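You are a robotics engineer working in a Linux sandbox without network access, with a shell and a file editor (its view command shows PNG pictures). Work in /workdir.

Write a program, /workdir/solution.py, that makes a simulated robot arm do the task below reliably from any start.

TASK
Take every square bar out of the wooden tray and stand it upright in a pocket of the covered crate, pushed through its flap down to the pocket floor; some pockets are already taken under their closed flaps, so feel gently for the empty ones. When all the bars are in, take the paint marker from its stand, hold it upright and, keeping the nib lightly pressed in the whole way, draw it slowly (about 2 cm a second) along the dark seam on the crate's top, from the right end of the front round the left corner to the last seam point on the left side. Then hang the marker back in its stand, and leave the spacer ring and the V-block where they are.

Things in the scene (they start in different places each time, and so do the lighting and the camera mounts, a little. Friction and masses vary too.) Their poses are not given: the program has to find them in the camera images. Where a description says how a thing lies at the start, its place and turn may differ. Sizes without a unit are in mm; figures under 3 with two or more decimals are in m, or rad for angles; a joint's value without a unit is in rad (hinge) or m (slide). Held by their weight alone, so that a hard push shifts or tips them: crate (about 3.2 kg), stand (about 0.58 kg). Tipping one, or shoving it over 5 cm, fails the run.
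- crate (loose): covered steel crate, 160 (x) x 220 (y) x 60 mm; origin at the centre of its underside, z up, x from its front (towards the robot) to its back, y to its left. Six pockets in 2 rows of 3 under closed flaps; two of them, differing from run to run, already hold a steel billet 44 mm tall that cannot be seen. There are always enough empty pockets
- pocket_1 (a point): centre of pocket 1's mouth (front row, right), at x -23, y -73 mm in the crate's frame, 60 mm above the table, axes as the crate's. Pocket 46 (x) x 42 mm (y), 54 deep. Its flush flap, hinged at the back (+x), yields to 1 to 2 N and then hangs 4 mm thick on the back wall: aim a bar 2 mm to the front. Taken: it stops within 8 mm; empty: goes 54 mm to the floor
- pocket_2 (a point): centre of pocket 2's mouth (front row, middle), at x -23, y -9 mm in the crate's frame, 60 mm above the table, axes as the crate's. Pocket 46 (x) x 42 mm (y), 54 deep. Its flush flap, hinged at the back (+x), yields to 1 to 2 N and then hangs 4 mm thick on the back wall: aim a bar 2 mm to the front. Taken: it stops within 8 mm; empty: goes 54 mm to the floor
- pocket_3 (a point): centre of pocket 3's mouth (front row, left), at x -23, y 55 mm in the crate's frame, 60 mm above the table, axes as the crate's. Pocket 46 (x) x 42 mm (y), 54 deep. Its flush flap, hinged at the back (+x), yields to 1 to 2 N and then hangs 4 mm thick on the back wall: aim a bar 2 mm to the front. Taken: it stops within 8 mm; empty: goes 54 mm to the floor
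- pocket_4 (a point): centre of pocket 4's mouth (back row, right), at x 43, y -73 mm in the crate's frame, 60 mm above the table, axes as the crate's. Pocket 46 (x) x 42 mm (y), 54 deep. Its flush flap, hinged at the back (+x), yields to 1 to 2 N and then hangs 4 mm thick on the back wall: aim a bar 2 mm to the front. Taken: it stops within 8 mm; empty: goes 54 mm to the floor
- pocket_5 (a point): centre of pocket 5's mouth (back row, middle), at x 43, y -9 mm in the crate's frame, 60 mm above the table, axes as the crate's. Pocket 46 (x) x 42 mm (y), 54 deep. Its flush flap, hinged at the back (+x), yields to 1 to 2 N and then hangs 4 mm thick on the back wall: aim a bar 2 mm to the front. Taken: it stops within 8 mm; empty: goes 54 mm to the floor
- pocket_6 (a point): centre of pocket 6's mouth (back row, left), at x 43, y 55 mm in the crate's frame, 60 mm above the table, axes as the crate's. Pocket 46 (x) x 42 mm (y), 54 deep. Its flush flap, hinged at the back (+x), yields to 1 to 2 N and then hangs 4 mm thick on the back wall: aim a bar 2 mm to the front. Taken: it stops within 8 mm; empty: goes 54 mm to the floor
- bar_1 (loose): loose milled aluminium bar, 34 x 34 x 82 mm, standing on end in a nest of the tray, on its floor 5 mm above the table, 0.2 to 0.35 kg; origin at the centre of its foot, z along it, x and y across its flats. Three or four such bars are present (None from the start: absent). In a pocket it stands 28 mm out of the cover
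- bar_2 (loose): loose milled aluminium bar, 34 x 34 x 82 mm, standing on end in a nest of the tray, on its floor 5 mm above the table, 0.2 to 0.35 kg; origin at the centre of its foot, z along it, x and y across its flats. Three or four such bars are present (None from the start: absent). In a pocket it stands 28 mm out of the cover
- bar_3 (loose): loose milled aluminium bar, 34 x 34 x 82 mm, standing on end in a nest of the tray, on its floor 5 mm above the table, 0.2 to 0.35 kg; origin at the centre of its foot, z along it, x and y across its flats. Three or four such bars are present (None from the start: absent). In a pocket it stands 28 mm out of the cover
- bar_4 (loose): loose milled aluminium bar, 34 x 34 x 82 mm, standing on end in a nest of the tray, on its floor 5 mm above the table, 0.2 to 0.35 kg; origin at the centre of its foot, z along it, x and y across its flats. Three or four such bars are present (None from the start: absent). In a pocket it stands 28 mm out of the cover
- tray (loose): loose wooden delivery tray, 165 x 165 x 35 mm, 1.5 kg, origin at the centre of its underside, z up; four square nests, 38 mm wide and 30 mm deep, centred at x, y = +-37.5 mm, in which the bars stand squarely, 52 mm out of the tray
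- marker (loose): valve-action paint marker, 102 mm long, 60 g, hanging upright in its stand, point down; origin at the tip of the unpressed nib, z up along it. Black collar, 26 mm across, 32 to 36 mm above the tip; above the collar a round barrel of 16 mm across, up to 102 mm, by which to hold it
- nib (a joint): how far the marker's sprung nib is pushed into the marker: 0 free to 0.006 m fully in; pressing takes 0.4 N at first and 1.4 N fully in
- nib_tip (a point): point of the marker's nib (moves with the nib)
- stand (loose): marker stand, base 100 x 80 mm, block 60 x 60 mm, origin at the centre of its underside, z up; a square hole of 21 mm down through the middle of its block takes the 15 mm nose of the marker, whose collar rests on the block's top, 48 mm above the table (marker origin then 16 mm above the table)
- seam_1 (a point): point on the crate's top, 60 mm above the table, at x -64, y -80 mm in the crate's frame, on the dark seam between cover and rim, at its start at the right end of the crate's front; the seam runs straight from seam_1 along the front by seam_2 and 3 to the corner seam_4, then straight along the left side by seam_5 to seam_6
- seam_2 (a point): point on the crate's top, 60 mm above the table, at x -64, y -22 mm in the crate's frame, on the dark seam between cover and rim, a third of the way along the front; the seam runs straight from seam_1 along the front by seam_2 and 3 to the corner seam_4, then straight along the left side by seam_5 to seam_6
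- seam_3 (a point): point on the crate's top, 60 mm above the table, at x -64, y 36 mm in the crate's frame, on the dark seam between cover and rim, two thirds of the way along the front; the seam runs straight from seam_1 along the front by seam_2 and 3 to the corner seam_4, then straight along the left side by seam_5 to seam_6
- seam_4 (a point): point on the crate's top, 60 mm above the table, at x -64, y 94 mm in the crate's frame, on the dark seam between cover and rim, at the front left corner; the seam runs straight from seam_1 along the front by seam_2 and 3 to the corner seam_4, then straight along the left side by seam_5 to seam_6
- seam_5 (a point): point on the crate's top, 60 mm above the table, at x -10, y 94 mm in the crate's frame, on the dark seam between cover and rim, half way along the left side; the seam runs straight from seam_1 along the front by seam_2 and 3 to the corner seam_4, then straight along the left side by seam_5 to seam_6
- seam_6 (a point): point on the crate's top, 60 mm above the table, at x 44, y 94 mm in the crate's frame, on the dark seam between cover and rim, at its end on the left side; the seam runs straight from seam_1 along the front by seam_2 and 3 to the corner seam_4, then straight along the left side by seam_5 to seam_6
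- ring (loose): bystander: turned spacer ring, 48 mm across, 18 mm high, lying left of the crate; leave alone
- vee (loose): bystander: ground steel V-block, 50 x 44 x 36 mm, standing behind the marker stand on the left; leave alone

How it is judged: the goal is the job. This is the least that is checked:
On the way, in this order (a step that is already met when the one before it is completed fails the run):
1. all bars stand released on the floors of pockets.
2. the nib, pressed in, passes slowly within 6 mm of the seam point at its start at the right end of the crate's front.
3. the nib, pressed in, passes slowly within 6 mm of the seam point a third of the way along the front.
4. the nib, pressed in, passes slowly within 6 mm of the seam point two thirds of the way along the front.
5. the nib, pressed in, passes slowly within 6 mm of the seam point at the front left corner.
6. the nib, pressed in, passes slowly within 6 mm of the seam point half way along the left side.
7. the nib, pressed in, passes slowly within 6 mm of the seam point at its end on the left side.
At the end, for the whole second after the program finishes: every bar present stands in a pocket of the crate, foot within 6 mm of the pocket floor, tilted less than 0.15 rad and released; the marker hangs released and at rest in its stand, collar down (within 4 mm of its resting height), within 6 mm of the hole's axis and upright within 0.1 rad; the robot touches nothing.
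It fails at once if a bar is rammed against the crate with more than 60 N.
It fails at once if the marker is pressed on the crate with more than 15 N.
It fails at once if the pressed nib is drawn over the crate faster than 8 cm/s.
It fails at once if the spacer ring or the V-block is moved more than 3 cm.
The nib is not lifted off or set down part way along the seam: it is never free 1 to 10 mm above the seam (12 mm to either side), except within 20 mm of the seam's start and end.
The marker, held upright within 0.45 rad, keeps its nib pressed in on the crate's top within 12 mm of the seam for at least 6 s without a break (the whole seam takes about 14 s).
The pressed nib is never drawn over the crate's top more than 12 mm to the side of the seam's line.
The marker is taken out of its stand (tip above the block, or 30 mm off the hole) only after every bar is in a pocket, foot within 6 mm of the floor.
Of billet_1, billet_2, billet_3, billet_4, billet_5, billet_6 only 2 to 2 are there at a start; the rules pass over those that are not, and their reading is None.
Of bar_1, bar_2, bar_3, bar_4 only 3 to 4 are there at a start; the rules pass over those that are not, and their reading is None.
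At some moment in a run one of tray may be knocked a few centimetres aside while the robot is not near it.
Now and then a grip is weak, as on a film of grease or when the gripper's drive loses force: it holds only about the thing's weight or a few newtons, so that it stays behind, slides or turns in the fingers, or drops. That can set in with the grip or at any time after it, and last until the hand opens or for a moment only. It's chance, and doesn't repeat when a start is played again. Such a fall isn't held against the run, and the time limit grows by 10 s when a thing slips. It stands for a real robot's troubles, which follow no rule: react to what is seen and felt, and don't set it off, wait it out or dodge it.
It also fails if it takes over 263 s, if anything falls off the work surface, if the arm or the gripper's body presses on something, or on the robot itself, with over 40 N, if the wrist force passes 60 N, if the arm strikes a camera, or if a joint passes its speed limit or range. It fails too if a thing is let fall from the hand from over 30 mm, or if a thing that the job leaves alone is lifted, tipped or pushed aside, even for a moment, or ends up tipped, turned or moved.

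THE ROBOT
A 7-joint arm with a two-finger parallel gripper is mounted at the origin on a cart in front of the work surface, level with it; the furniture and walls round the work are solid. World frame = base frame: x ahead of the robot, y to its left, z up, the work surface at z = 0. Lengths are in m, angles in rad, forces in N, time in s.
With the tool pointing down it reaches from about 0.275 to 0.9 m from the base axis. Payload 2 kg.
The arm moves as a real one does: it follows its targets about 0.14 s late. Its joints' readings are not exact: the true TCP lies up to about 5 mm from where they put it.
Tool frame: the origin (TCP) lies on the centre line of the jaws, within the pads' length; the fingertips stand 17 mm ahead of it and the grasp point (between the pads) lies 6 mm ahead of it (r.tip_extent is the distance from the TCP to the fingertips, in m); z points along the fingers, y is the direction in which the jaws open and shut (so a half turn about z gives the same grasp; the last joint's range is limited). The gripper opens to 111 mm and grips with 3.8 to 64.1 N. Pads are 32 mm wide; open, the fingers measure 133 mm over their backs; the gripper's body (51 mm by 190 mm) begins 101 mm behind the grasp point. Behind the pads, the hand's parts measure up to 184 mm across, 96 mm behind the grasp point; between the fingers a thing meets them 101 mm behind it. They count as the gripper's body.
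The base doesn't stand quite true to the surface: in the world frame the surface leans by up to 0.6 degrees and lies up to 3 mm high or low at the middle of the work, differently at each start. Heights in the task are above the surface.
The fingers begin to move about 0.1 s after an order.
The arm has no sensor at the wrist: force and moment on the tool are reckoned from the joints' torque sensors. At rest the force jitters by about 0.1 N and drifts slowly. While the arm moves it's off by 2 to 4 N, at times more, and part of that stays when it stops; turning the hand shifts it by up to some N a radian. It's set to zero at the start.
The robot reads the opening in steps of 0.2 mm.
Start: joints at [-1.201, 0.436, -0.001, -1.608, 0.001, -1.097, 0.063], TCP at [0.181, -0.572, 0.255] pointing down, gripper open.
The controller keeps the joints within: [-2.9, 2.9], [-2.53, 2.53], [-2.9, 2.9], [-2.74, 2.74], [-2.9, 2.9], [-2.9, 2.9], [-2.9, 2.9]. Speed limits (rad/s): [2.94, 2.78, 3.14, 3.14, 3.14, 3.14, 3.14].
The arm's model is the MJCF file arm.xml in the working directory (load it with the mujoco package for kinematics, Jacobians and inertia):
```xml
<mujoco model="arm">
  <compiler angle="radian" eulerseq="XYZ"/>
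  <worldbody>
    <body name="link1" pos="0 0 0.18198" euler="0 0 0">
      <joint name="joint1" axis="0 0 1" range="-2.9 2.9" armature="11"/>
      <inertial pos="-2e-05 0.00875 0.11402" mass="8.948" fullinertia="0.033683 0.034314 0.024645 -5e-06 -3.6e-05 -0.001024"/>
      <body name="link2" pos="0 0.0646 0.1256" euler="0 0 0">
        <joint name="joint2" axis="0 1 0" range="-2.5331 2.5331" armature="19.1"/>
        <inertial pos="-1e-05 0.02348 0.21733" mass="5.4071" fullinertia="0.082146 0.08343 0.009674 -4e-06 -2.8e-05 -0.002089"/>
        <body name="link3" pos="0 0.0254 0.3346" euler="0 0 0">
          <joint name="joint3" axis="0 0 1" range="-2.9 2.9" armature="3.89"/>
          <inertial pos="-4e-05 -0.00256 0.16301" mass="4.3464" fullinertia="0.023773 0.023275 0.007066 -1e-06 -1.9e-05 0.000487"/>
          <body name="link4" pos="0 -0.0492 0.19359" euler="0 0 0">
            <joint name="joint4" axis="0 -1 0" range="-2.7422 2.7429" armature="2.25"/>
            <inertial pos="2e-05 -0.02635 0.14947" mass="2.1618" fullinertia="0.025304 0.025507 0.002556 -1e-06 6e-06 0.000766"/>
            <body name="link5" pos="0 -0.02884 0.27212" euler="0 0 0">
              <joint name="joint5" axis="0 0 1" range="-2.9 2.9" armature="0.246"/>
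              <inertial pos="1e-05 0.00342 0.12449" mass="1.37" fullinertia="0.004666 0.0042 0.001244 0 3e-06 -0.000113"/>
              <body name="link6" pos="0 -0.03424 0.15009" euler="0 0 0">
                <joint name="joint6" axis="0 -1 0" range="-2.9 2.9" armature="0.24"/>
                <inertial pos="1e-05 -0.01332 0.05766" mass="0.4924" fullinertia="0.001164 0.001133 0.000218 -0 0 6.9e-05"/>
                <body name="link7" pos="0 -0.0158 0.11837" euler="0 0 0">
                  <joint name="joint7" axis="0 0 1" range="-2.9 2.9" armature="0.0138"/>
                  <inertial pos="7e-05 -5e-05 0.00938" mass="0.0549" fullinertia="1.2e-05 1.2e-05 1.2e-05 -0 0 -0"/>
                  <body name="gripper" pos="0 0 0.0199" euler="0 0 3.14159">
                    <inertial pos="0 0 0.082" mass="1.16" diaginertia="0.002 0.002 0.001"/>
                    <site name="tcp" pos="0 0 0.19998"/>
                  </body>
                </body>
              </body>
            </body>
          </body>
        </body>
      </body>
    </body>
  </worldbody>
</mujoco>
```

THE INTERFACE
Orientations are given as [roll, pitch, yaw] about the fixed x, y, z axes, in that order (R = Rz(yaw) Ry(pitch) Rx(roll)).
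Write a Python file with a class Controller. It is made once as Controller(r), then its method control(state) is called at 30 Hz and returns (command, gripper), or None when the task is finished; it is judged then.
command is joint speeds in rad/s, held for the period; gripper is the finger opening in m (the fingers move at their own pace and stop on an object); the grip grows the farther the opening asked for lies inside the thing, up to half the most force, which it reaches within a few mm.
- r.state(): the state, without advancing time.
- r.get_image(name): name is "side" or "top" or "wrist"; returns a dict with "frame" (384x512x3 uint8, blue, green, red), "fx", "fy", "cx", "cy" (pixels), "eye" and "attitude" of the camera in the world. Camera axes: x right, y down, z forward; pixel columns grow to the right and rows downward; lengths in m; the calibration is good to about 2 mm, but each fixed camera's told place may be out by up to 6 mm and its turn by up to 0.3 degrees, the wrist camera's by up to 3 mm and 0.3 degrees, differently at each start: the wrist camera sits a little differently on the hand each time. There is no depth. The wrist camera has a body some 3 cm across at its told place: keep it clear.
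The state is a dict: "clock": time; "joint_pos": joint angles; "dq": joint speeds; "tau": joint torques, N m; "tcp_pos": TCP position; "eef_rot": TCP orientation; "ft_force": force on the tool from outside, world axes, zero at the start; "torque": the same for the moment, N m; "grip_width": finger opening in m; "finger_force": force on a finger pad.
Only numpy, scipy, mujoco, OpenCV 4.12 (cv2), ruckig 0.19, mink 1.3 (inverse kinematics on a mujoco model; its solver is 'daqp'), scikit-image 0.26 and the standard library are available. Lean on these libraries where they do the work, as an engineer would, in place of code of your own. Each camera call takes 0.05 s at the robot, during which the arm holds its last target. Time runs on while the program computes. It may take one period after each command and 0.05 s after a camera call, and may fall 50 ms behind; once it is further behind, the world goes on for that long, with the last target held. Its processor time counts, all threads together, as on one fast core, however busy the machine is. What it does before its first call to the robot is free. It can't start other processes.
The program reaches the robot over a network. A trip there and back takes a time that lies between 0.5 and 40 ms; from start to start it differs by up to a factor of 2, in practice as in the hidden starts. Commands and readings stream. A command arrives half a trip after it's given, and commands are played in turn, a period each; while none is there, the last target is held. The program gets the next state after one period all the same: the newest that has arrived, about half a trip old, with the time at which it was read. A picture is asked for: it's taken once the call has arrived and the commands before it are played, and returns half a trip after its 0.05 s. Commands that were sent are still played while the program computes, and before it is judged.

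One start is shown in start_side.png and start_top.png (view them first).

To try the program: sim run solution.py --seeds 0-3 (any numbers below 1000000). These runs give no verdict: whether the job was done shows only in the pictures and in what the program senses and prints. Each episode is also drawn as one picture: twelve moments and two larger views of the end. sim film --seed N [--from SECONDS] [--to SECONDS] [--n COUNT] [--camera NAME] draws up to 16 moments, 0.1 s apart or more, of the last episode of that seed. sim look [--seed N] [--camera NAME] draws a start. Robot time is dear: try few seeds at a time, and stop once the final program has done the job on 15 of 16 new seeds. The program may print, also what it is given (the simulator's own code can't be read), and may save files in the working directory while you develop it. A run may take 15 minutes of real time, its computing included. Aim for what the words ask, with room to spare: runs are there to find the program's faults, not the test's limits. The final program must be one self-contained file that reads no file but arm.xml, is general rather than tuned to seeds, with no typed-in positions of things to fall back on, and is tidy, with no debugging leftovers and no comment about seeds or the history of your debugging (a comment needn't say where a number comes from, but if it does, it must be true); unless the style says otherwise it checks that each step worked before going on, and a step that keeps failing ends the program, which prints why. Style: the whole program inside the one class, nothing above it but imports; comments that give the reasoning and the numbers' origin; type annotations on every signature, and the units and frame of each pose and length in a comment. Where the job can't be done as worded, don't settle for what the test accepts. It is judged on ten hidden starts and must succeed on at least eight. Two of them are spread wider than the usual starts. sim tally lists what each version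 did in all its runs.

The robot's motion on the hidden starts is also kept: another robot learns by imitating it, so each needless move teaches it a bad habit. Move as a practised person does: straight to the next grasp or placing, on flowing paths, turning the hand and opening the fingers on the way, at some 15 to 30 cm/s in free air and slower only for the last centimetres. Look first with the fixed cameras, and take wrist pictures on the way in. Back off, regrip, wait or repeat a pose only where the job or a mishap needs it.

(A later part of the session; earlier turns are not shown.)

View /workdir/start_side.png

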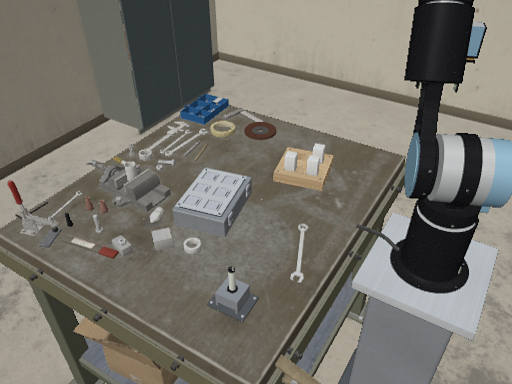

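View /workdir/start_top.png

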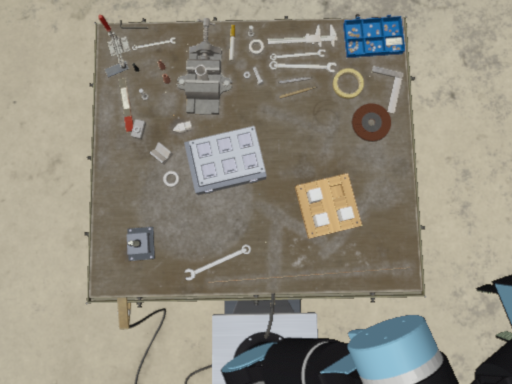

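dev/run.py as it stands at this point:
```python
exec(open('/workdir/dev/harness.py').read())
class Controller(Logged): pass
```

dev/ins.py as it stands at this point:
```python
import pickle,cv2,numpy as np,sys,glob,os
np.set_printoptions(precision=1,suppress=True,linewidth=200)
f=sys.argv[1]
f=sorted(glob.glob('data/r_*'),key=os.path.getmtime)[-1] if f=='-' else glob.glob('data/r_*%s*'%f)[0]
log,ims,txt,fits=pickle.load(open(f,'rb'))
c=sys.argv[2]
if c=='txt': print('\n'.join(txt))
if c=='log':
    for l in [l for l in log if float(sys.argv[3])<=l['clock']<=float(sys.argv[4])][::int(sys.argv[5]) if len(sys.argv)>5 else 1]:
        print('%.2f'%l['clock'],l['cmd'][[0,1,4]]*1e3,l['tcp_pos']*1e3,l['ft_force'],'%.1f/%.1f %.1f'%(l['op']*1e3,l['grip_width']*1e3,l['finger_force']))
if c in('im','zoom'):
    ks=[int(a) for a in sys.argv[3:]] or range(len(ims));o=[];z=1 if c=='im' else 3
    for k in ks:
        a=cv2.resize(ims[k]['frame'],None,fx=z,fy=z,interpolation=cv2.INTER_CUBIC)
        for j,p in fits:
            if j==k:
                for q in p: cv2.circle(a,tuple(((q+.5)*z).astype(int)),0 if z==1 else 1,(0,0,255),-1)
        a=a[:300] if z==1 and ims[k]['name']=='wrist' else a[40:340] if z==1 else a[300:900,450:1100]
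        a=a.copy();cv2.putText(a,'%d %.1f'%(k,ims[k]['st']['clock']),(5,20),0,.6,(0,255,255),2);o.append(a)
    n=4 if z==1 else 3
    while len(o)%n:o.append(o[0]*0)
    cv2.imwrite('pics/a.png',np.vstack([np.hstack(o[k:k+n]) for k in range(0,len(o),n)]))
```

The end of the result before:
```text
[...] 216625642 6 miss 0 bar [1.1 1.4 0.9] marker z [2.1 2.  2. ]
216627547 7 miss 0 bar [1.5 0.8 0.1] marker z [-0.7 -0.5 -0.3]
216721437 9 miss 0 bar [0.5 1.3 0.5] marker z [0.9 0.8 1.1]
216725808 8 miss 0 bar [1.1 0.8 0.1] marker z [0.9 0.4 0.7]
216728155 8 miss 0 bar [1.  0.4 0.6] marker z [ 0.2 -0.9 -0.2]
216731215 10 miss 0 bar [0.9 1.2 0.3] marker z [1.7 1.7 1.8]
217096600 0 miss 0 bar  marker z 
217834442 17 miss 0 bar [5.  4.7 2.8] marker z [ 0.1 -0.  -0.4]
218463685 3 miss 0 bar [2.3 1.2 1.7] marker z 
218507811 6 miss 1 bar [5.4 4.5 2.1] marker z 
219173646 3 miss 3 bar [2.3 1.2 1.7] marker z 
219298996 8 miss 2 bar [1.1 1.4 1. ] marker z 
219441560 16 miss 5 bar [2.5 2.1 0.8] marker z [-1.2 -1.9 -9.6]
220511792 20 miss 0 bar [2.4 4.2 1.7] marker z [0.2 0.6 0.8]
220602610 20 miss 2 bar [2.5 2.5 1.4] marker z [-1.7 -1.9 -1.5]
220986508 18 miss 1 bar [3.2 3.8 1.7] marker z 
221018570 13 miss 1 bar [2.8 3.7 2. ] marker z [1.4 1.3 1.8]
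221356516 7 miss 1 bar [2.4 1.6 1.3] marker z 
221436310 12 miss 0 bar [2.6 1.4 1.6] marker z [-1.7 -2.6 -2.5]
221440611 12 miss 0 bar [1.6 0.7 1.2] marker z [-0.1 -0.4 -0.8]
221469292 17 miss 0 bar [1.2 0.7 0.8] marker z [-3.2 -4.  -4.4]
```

```bash
cd /workdir && sim run dev/run.py --seeds 102,104-106 2>&1 | tee /tmp/o.txt; for f in $(grep -o 'r_[0-9]*' /tmp/o.txt | cut -c3-); do echo $f; python dev/ins.py $f txt | grep -E "marker.held|press" | sed -E 's/fit \[.(bar|marker).held_edges.\] \[[^]]*\]/\1/; s/d=\[[^]]*\]//' | tr -s ' ' | grep -v ' -\?0\. -\?0\. [0-9.-]* -\?0\. \]$' | paste - - - ; done
```

```text
seed 102: ran (82.65 s)
  peaks (forces smoothed over 0.04 s; joint_speed as a share of its limit): {'wrist_N': 12.22, 'joint_speed': 0.25}
  printed:
    At 52.9 s the grip on the marker gives way.
    Done: 4 bars stand in the crate, the seam is drawn, the marker is back.
    /workdir/data/r_221754408.pkl
seed 104: ran (61.68 s, 0.07 s of it while the program computed)
  peaks (forces smoothed over 0.04 s; joint_speed as a share of its limit): {'wrist_N': 11.66, 'joint_speed': 0.27}
  printed:
    Done: 3 bars stand in the crate, the seam is drawn, the marker is back.
    /workdir/data/r_221719831.pkl
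seed 105: ran (71.49 s)
  peaks (forces smoothed over 0.04 s; joint_speed as a share of its limit): {'wrist_N': 15.84, 'joint_speed': 0.18}
  printed:
    Done: 4 bars stand in the crate, the seam is drawn, the marker is back.
    /workdir/data/r_221745187.pkl
seed 106: ran (60.37 s, 0.06 s of it while the program computed)
  peaks (forces smoothed over 0.04 s; joint_speed as a share of its limit): {'wrist_N': 18.92, 'joint_speed': 0.19}
  printed:
    Done: 3 bars stand in the crate, the seam is drawn, the marker is back.
    /workdir/data/r_221714285.pkl
seed 102 drawn, picture: /workdir/pics/film_38_102.png
seed 104 drawn, picture: /workdir/pics/film_38_104.png
seed 105 drawn, picture: /workdir/pics/film_38_105.png
seed 106 drawn, picture: /workdir/pics/film_38_106.png
4 run
221754408
7.49 #6 press [125.9] -> None	9.14 #7 press [88.9 83.9 75.9] -> 80.9	17.08 #13 press [125.3] -> None
18.77 #14 press [88.3 83.3 76. ] -> 79.8	26.51 #20 press [125.1] -> None	28.27 #21 press [88.1 83.1 76. ] -> 79.1
35.57 #27 press [131.1] -> 136.8	37.62 #28 press [130.1] -> 136.3	40.31 #29 press [129.8] -> None
42.64 #31 press [127.8] -> 137.2	44.66 #32 press [130.] -> 136.3	47.34 #33 press [129.8] -> None
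49.07 #34 press [92.8 87.8 79.8] -> 84.2	51.43 #37 marker q=0.97 hand [ -4.8 3.8 -65.6 0.5 0.5 -0. ]	52.52 #38 marker q=0.90 hand [-0.1 0.3 -1.7 -0. 0.3 0. ]
52.90 #39 marker q=0.87 hand [ 0.2 0.3 -0.7 -0. 0.4 0. ]	55.48 #39 press [103.7 90.7] -> None	56.15 #40 marker q=0.92 hand [ 0.2 0.3 -1.3 0. 0.2 -0. ]
56.54 #41 marker q=0.82 hand [ 0.4 0.3 -0.8 0. 0.2 -0. ]	58.49 #42 marker q=1.00 hand [ 0.3 0.3 -1. 0. 0.3 -0. ]	60.71 #42 press [131.7 121.7] -> 126.4
77.58 #58 marker q=1.00 hand [ 0.2 0.3 -1.2 0. 0.2 -0. ]	80.36 #58 press [110. 97. 87.] -> 91.0	81.29 #59 marker q=0.95 hand [ -0.7 -0.7 -72. 0.4 0.8 -0. ]
221719831
7.57 #6 press [126.4] -> None	9.19 #7 press [89.4 84.4 76.9] -> 81.7	16.93 #13 press [127.3] -> 133.6
19.55 #14 press [127.] -> None	21.27 #15 press [90. 85. 77.1] -> 81.4	29.18 #21 press [127.1] -> None
30.97 #22 press [90.1 85.1 77.2] -> 80.9	33.63 #25 marker q=0.92 hand [ -4.7 4. -62.2 0.3 0.9 0. ]	34.72 #26 marker q=0.90 hand [ 0.3 0.2 -1.1 -0. 0.7 0. ]
35.14 #27 marker q=0.95 hand [ 0.3 0.2 -1.3 -0. 0.7 0. ]	37.39 #28 marker q=0.97 hand [ 0.3 0.2 -1.2 -0. 0.8 0. ]	39.44 #28 press [133.1 123.1] -> 128.7
56.75 #44 marker q=0.97 hand [ 0.2 0.3 -1.4 0. 0.7 -0. ]	59.43 #44 press [112.5 99.5 89.5] -> 94.2	60.33 #45 marker q=0.90 hand [ -0.3 -1.1 -67.5 0.1 1.2 -0. ]
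221745187
6.83 #6 press [130.2] -> 137.4	9.47 #7 press [130.] -> None	11.03 #8 press [93. 88. 80.2] -> 85.5
19.27 #14 press [131.1] -> None	20.93 #15 press [94.1 89.1 81.1] -> 85.8	29.27 #21 press [131.3] -> None
30.95 #22 press [94.3 89.3 81.3] -> 85.6	39.59 #28 press [130.4] -> None	41.21 #29 press [93.4 88.4 80.4] -> 85.5
43.85 #32 marker q=0.92 hand [ -7.2 -1.3 -63.3 0.3 1.2 -0. ]	44.90 #33 marker q=0.97 hand [ 0.7 0.1 -2.5 -0. 0.4 0. ]	45.28 #34 marker q=0.95 hand [ 0.9 0.2 -2. 0. 0.2 -0. ]
47.27 #35 marker q=1.00 hand [ 0.8 0.1 -2.3 -0. 0.5 0. ]	49.25 #35 press [136.9 126.9] -> 132.2	66.56 #51 marker q=0.95 hand [ 0.6 0.1 -2.8 -0. 0.3 0. ]
69.24 #51 press [113.9 100.9 90.9] -> 95.1	70.14 #52 marker q=1.00 hand [ 0.7 -0.5 -65. 0.1 1.3 -0. ]	
221714285
7.59 #6 press [127.4] -> None	9.25 #7 press [90.4 85.4 77.5] -> 82.4	16.66 #13 press [126.8] -> 133.6
19.27 #14 press [126.6] -> None	20.96 #15 press [89.6 84.6 77. ] -> 81.2	28.61 #21 press [127.9] -> None
30.36 #22 press [90.9 85.9 77.9] -> 81.9	32.76 #25 marker q=0.90 hand [ -3.5 4. -59.9 0.8 0.1 -0. ]	33.84 #26 marker q=0.92 hand [ 0.2 0.1 0.4 0. 0.4 -0. ]
34.23 #27 marker q=0.87 hand [ 0.3 0.2 0.7 0. 0.4 -0. ]	36.42 #28 marker q=1.00 hand [ 0.2 0.3 0.2 0. 0.5 -0. ]	38.43 #28 press [132.3 122.3] -> 128.1
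55.38 #44 marker q=1.00 hand [ 0.4 0.3 0.6 0. 0.5 -0. ]	58.06 #44 press [113.1 100.1 90.1] -> 94.4	58.96 #45 marker q=0.97 hand [ -1.3 -0.8 -67.6 0.5 0.6 -0. ]
```

```bash
cd /workdir && python dev/ins.py 221754408 txt | awk '$1>33 && $1<50' | cut -c1-200; python dev/ins.py 221754408 log 38.5 41 4;python dev/ins.py 221754408 log 52.3 56.7 4; python dev/ins.py 221754408 zoom 29 30 34
```

View /workdir/pics/a.png

```text
33.60 #26 fit ['bar.held_edges'] [ 621.8 -164.2  184.4   -0.1    0.5    2.1] q=1.00 d=[-0.2 -0.  -6.1 -0.   1.2  0. ] hand [-0.5  0.3 -4.7  0.  -0.1  0. ]
33.60 #26 fit ['crate_edges'] [636.1 -44.9  59.6   0.6  -0.2  -6.3] q=0.98 d=[ 0.7 -0.6  0.4 -0.1 -0.   0. ] hand [  19.6  119.2 -129.1    0.7   -0.8   -8.3]
34.22 #27 fit ['bar.held_edges'] [674.8 -59.9 183.1   0.   -0.1  -5.6] q=0.76 d=[ 0.   0.  -0.2  0.   0.   0. ] hand [-0.5  0.4 -4.8  0.  -0.1  0. ]
34.22 #27 fit ['crate_edges'] [635.6 -43.9  59.2   0.6  -0.2  -6.3] q=0.97 d=[-0.6  0.9 -0.4  0.  -0.1 -0. ] hand [ -41.1   12.3 -128.8    0.5   -0.2   -0.7]
35.57 #27 press [131.1] -> 136.8
36.47 #28 fit ['bar.held_edges'] [ 669.7 -118.5  148.2   -0.    -0.    -6.6] q=0.96 d=[-0. -0. -0. -0.  0.  0.] hand [-0.5  0.3 -4.9  0.  -0.1  0. ]
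36.47 #28 fit ['crate_edges'] [635.9 -44.4  59.    0.7  -0.3  -6.4] q=0.98 d=[ 0.3 -0.5 -0.2  0.1 -0.1 -0.1] hand [-42.5  70.1 -94.2   0.8  -0.4   0.2]
37.62 #28 press [130.1] -> 136.3
38.56 #29 fit ['bar.held_edges'] [ 605.8 -114.4  149.9    0.    -0.1   -6.4] q=0.88 d=[ 0.1  0.1  0.4  0.  -0.   0. ] hand [-0.4  0.4 -4.4  0.  -0.1  0. ]
38.56 #29 fit ['crate_edges'] [635.7 -44.7  59.3   0.6  -0.3  -6.3] q=0.94 d=[-0.1 -0.3  0.3 -0.1  0.1  0. ] hand [ 21.6  72.9 -95.    0.6  -0.3   0.1]
40.31 #29 press [129.8] -> None
40.31 #30 fit ['bar.held_edges'] [ 603.6 -114.8  127.4   -0.    -1.7   -6.3] q=0.67 d=[ 0.5  0.   0.9  0.  -1.6  0. ] hand [ 0.1  0.4 -3.5  0.  -1.8  0. ]
40.31 #30 fit ['bar.held_edges'] [ 603.9 -114.7  128.    -0.    -1.8   -6.3] q=0.67 d=[ 0.7  0.   1.6  0.  -1.7  0. ] hand [ 0.3  0.4 -2.8  0.  -1.9  0. ]
40.31 #30 fit ['bar.held_edges'] [ 604.5 -114.7  129.4   -0.    -3.9   -6.3] q=0.84 d=[ 1.3  0.1  2.9  0.  -0.5  0. ] hand [ 1.   0.5 -1.5  0.  -4.   0. ]
40.31 #30 fit ['bar.held_edges'] [ 602.6 -114.7  125.1   -0.     2.1   -6.3] q=0.79 d=[-0.2 -0.1 -1.4 -0.  -1.3 -0. ] hand [-1.   0.3 -5.8  0.   2.   0. ]
40.31 #30 fit ['bar.held_edges'] [ 604.5 -114.7  129.3   -0.    -3.9   -6.3] q=0.86 d=[1.2 0.1 2.8 0.  3.  0. ] hand [ 0.9  0.5 -1.6  0.  -4.   0. ]
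41.56 #31 fit ['bar.held_edges'] [664.  -60.  183.1  -0.1  -2.7  -6.1] q=0.67 d=[-9.3 -0.2 -2.2 -0.  -2.4 -0. ] hand [-8.2  0.3 -4.4  0.  -6.4  0. ]
41.56 #31 fit ['bar.held_edges'] [664.5 -60.  183.8  -0.1  -2.5  -6.1] q=0.63 d=[-8.9 -0.1 -1.5 -0.  -2.2  0. ] hand [-7.8  0.4 -3.7  0.  -6.2  0. ]
41.56 #31 fit ['bar.held_edges'] [664.  -60.  183.   -0.1  -2.7  -6.1] q=0.66 d=[-9.6 -0.2 -1.7 -0.   1.   0. ] hand [-8.2  0.3 -4.4  0.  -6.4  0. ]
41.56 #31 fit ['bar.held_edges'] [671.6 -60.8 182.   -0.1   3.5  -6.1] q=0.81 d=[-1.4 -0.2 -3.3  0.   0.4  0. ] hand [-0.5  0.3 -4.9  0.  -0.2  0. ]
41.56 #31 fit ['bar.held_edges'] [664.  -60.  183.1  -0.1  -2.7  -6.1] q=0.66 d=[-9.8 -0.2 -1.2 -0.   4.5  0. ] hand [-8.2  0.3 -4.4  0.  -6.4  0. ]
41.56 #31 fit ['bar.held_edges'] [671.6 -60.8 182.1  -0.1   3.5  -6.1] q=0.81 d=[-1.1 -0.2 -3.3  0.  -3.   0. ] hand [-0.5  0.3 -4.9  0.  -0.2  0. ]
41.56 #31 fit ['crate_edges'] [635.5 -43.8  59.1   0.6  -0.3  -6.3] q=0.98 d=[-0.3  0.9 -0.2 -0.  -0.   0.1] hand [ -30.2   13.5 -130.1    0.7   -4.    -0.2]
42.64 #31 press [127.8] -> 137.2
43.54 #32 fit ['bar.held_edges'] [ 667.8 -119.6  145.2    0.     3.9   -6.6] q=0.89 d=[-1.6 -0.1 -3.   0.   3.9  0. ] hand [-0.4  0.3 -4.7  0.  -0.1  0. ]
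43.54 #32 fit ['crate_edges'] [635.7 -44.3  58.9   0.7  -0.4  -6.4] q=0.98 d=[ 0.3 -0.5 -0.2  0.1 -0.1 -0.1] hand [-34.8  71.5 -93.6   0.7  -4.4   0.2]
44.66 #32 press [130.] -> 136.3
45.59 #33 fit ['bar.held_edges'] [ 605.6 -114.6  149.7   -0.    -0.1   -6.4] q=0.87 d=[ 0.   0.   0.3  0.  -0.   0. ] hand [-0.4  0.4 -4.4  0.  -0.1  0. ]
45.59 #33 fit ['crate_edges'] [635.8 -44.8  59.3   0.6  -0.3  -6.3] q=0.94 d=[ 0.1 -0.4  0.4 -0.1  0.1  0. ] hand [ 21.8  73.2 -94.8   0.6  -0.3   0.1]
47.34 #33 press [129.8] -> None
47.34 #34 fit ['bar.held_edges'] [ 603.8 -114.8  127.6   -0.    -2.1   -6.3] q=0.79 d=[ 0.6  0.   1.2  0.  -2.1  0. ] hand [ 0.2  0.4 -3.2  0.  -2.2  0. ]
49.07 #34 press [92.8 87.8 79.8] -> 84.2
49.23 #35 fit ['bar.top'] [ 601.6 -115.3    1.     0.    -0.    -6.1] q=0.72 d=[-1.7 -0.6 -1.7  0.   0.   0.3] hand [ -2.6  -0.3 -82.8   0.   -0.    0.3]
38.52 [ 603.4 -114.5  151.8] [ 607.7 -115.   154.2] [-0.7  0.1 -2.3] 30.0/33.9 32.1
38.71 [ 603.2 -114.9  147.8] [ 604.9 -114.7  153.2] [ 0.1 -0.2 -2.2] 30.0/33.9 32.0
38.84 [ 603.2 -114.9  141.1] [ 604.9 -115.   149.9] [ 0.5 -0.7 -1.6] 30.0/33.9 32.0
38.98 [ 603.2 -114.9  140. ] [ 603.7 -115.   142.5] [ 0.7  0.1 -2.7] 30.0/33.9 32.0
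39.11 [ 603.2 -114.9  138.9] [ 603.2 -115.   139.5] [ 0.5 -0.5 -2.1] 30.0/33.9 32.1
39.24 [ 603.2 -114.9  137.8] [ 603.8 -115.1  139.3] [ 0.6 -0.7 -1.8] 30.0/33.9 32.0
39.38 [ 603.2 -114.9  136.8] [ 603.9 -115.1  138.8] [ 0.5 -0.5 -1.5] 30.0/33.9 32.0
39.51 [ 603.2 -114.9  135.7] [ 603.7 -115.1  137.5] [ 0.4 -0.1 -1.7] 30.0/33.9 32.1
39.64 [ 603.2 -114.9  134.6] [ 603.7 -115.1  136.3] [ 0.   0.2 -0.3] 30.0/33.9 32.0
39.77 [ 603.2 -114.9  133.6] [ 603.7 -115.1  135.3] [ 0.2  0.6 -0.2] 30.0/33.9 32.0
39.91 [ 603.2 -114.9  132.5] [ 603.7 -115.1  134.2] [-0.3  0.3  0.2] 30.0/33.9 32.0
40.04 [ 603.2 -114.9  131.4] [ 603.5 -115.1  133. ] [-0.1 -0.3 -0.1] 30.0/33.9 32.1
40.17 [ 603.2 -114.9  130.4] [ 603.5 -115.2  131.9] [-0.4 -0.  -0.2] 30.0/33.9 32.0
40.31 [ 603.2 -114.9  129.4] [ 603.5 -115.1  130.9] [-0.8  0.2 -0.2] 30.0/33.9 32.0
40.49 [ 603.2 -114.9  136.4] [ 603.5 -115.2  129.8] [-0.6  0.4 -0.2] 30.0/33.9 32.0
40.62 [ 603.2 -114.9  151. ] [ 602.1 -115.   132.1] [ 0.3  0.6 -2.7] 30.0/33.9 32.1
40.76 [ 603.2 -114.9  171.2] [ 603.  -115.1  146.2] [ 0.6  0.4 -2.6] 30.0/33.9 32.0
40.89 [ 604.2 -114.1  187. ] [ 603.7 -115.2  166.4] [-0.2 -0.5 -2.8] 30.0/33.9 32.0
52.32 [522.3 230.3  91.7] [521.8 230.1  91.3] [0.5 0.5 0. ] 12.0/44.1 0.0
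52.45 [522.3 230.3  91.7] [522.5 230.5  91.3] [0.5 0.8 0.7] 12.0/19.1 0.3
52.63 [522.3 230.3  93.7] [522.8 230.5  92. ] [ 0.6  0.6 -0.1] 12.0/15.3 32.0
52.77 [522.3 230.3 111.7] [522.6 230.3  93. ] [ 0.5  0.8 -1.4] 12.0/15.3 32.0
52.90 [522.3 230.3 138.3] [520.9 229.5 105.2] [-0.1  1.2 -2.5] 12.0/15.3 27.9
53.08 [522.3 230.3 156.3] [523.5 230.9 136.2] [ 0.9  1.3 -1.1] 12.0/15.3 27.7
53.22 [522.3 230.3 155.7] [523.4 230.9 153.6] [0.4 0.9 0.2] 12.0/15.3 27.7
53.35 [522.3 230.3 150.3] [523.9 231.1 158.2] [0.3 0.5 0.6] 12.0/15.3 27.7
53.48 [522.3 230.3 145. ] [523.2 230.7 152.7] [0.7 0.6 1.4] 12.0/15.3 27.7
53.62 [522.3 230.3 139.7] [522.4 230.4 145.8] [ 0.6 -0.1  0.6] 12.0/15.3 27.7
53.75 [522.3 230.3 134.3] [522.6 230.4 140.7] [0.1 0.5 0.1] 12.0/15.3 27.7
53.88 [522.3 230.3 129. ] [522.7 230.4 135.8] [-0.3 -0.3 -0.5] 12.0/15.3 27.7
54.02 [522.3 230.3 123.7] [522.7 230.5 130.5] [-0.  -0.4 -0.8] 12.0/15.3 27.7
54.15 [522.3 230.3 118.3] [522.8 230.5 125.2] [-0.3 -0.5 -0.2] 12.0/15.3 27.7
54.28 [522.3 230.3 113. ] [522.8 230.4 119.9] [-0.2 -0.6 -0.3] 12.0/15.3 27.7
54.42 [522.3 230.3 107.7] [522.8 230.5 114.5] [ 0.4  0.1 -0.4] 12.0/15.3 27.7
54.55 [522.3 230.3 103.4] [522.7 230.5 109.2] [ 1.   0.1 -0.2] 12.0/15.3 27.7
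54.68 [522.3 230.3 100.7] [522.6 230.4 104.4] [ 0.7  0.  -1.2] 12.0/15.3 27.7
54.82 [522.3 230.3  98.1] [522.7 230.4 101.5] [ 0.6  0.2 -0.6] 12.0/15.3 27.7
54.95 [522.3 230.3  95.4] [522.9 230.5  99.1] [ 0.4  0.1 -0.4] 12.0/15.3 27.7
55.08 [522.3 230.3  92.7] [522.8 230.5  96.4] [ 0.4  0.2 -1.1] 12.0/15.3 27.7
55.22 [522.3 230.3  90.7] [522.8 230.5  93.7] [-0.1 -0.  -1. ] 12.0/15.3 27.7
55.35 [522.3 230.3  90.7] [522.7 230.4  91.3] [-0.3 -0.9  2.1] 12.0/15.3 27.7
55.48 [522.3 230.3  90.7] [522.8 230.3  91. ] [-0.4 -0.5  1.4] 36.0/15.3 27.7
55.62 [522.3 230.3  90.7] [522.9 230.5  90.9] [ 0.2 -0.2 -0.6] 36.0/18.7 0.0
55.75 [522.3 230.3  91.1] [522.9 230.4  90.9] [ 0.2 -0.4 -0.4] 36.0/34.8 0.0
55.88 [522.3 230.3  91.7] [522.8 230.5  90.8] [ 0.3 -0.3 -0.4] 12.0/35.8 0.0
56.02 [522.3 230.3  91.7] [522.6 230.3  90.9] [ 0.2 -0.4 -0.4] 12.0/32.6 0.0
56.15 [522.3 230.3  91.7] [522.5 230.2  91.1] [ 0.1 -0.6 -1.1] 12.0/15.3 32.0
56.34 [522.3 230.3 100.3] [522.4 230.1  91.7] [ 0.3 -0.6 -1.3] 12.0/15.3 32.0
56.48 [522.3 230.3 125. ] [521.4 229.7  96.8] [ 0.1  0.5 -3.2] 12.0/15.3 32.0
56.66 [522.3 230.3 151.7] [523.  230.6 126.5] [-0.  -0.2  0.1] 12.0/15.3 32.0
```

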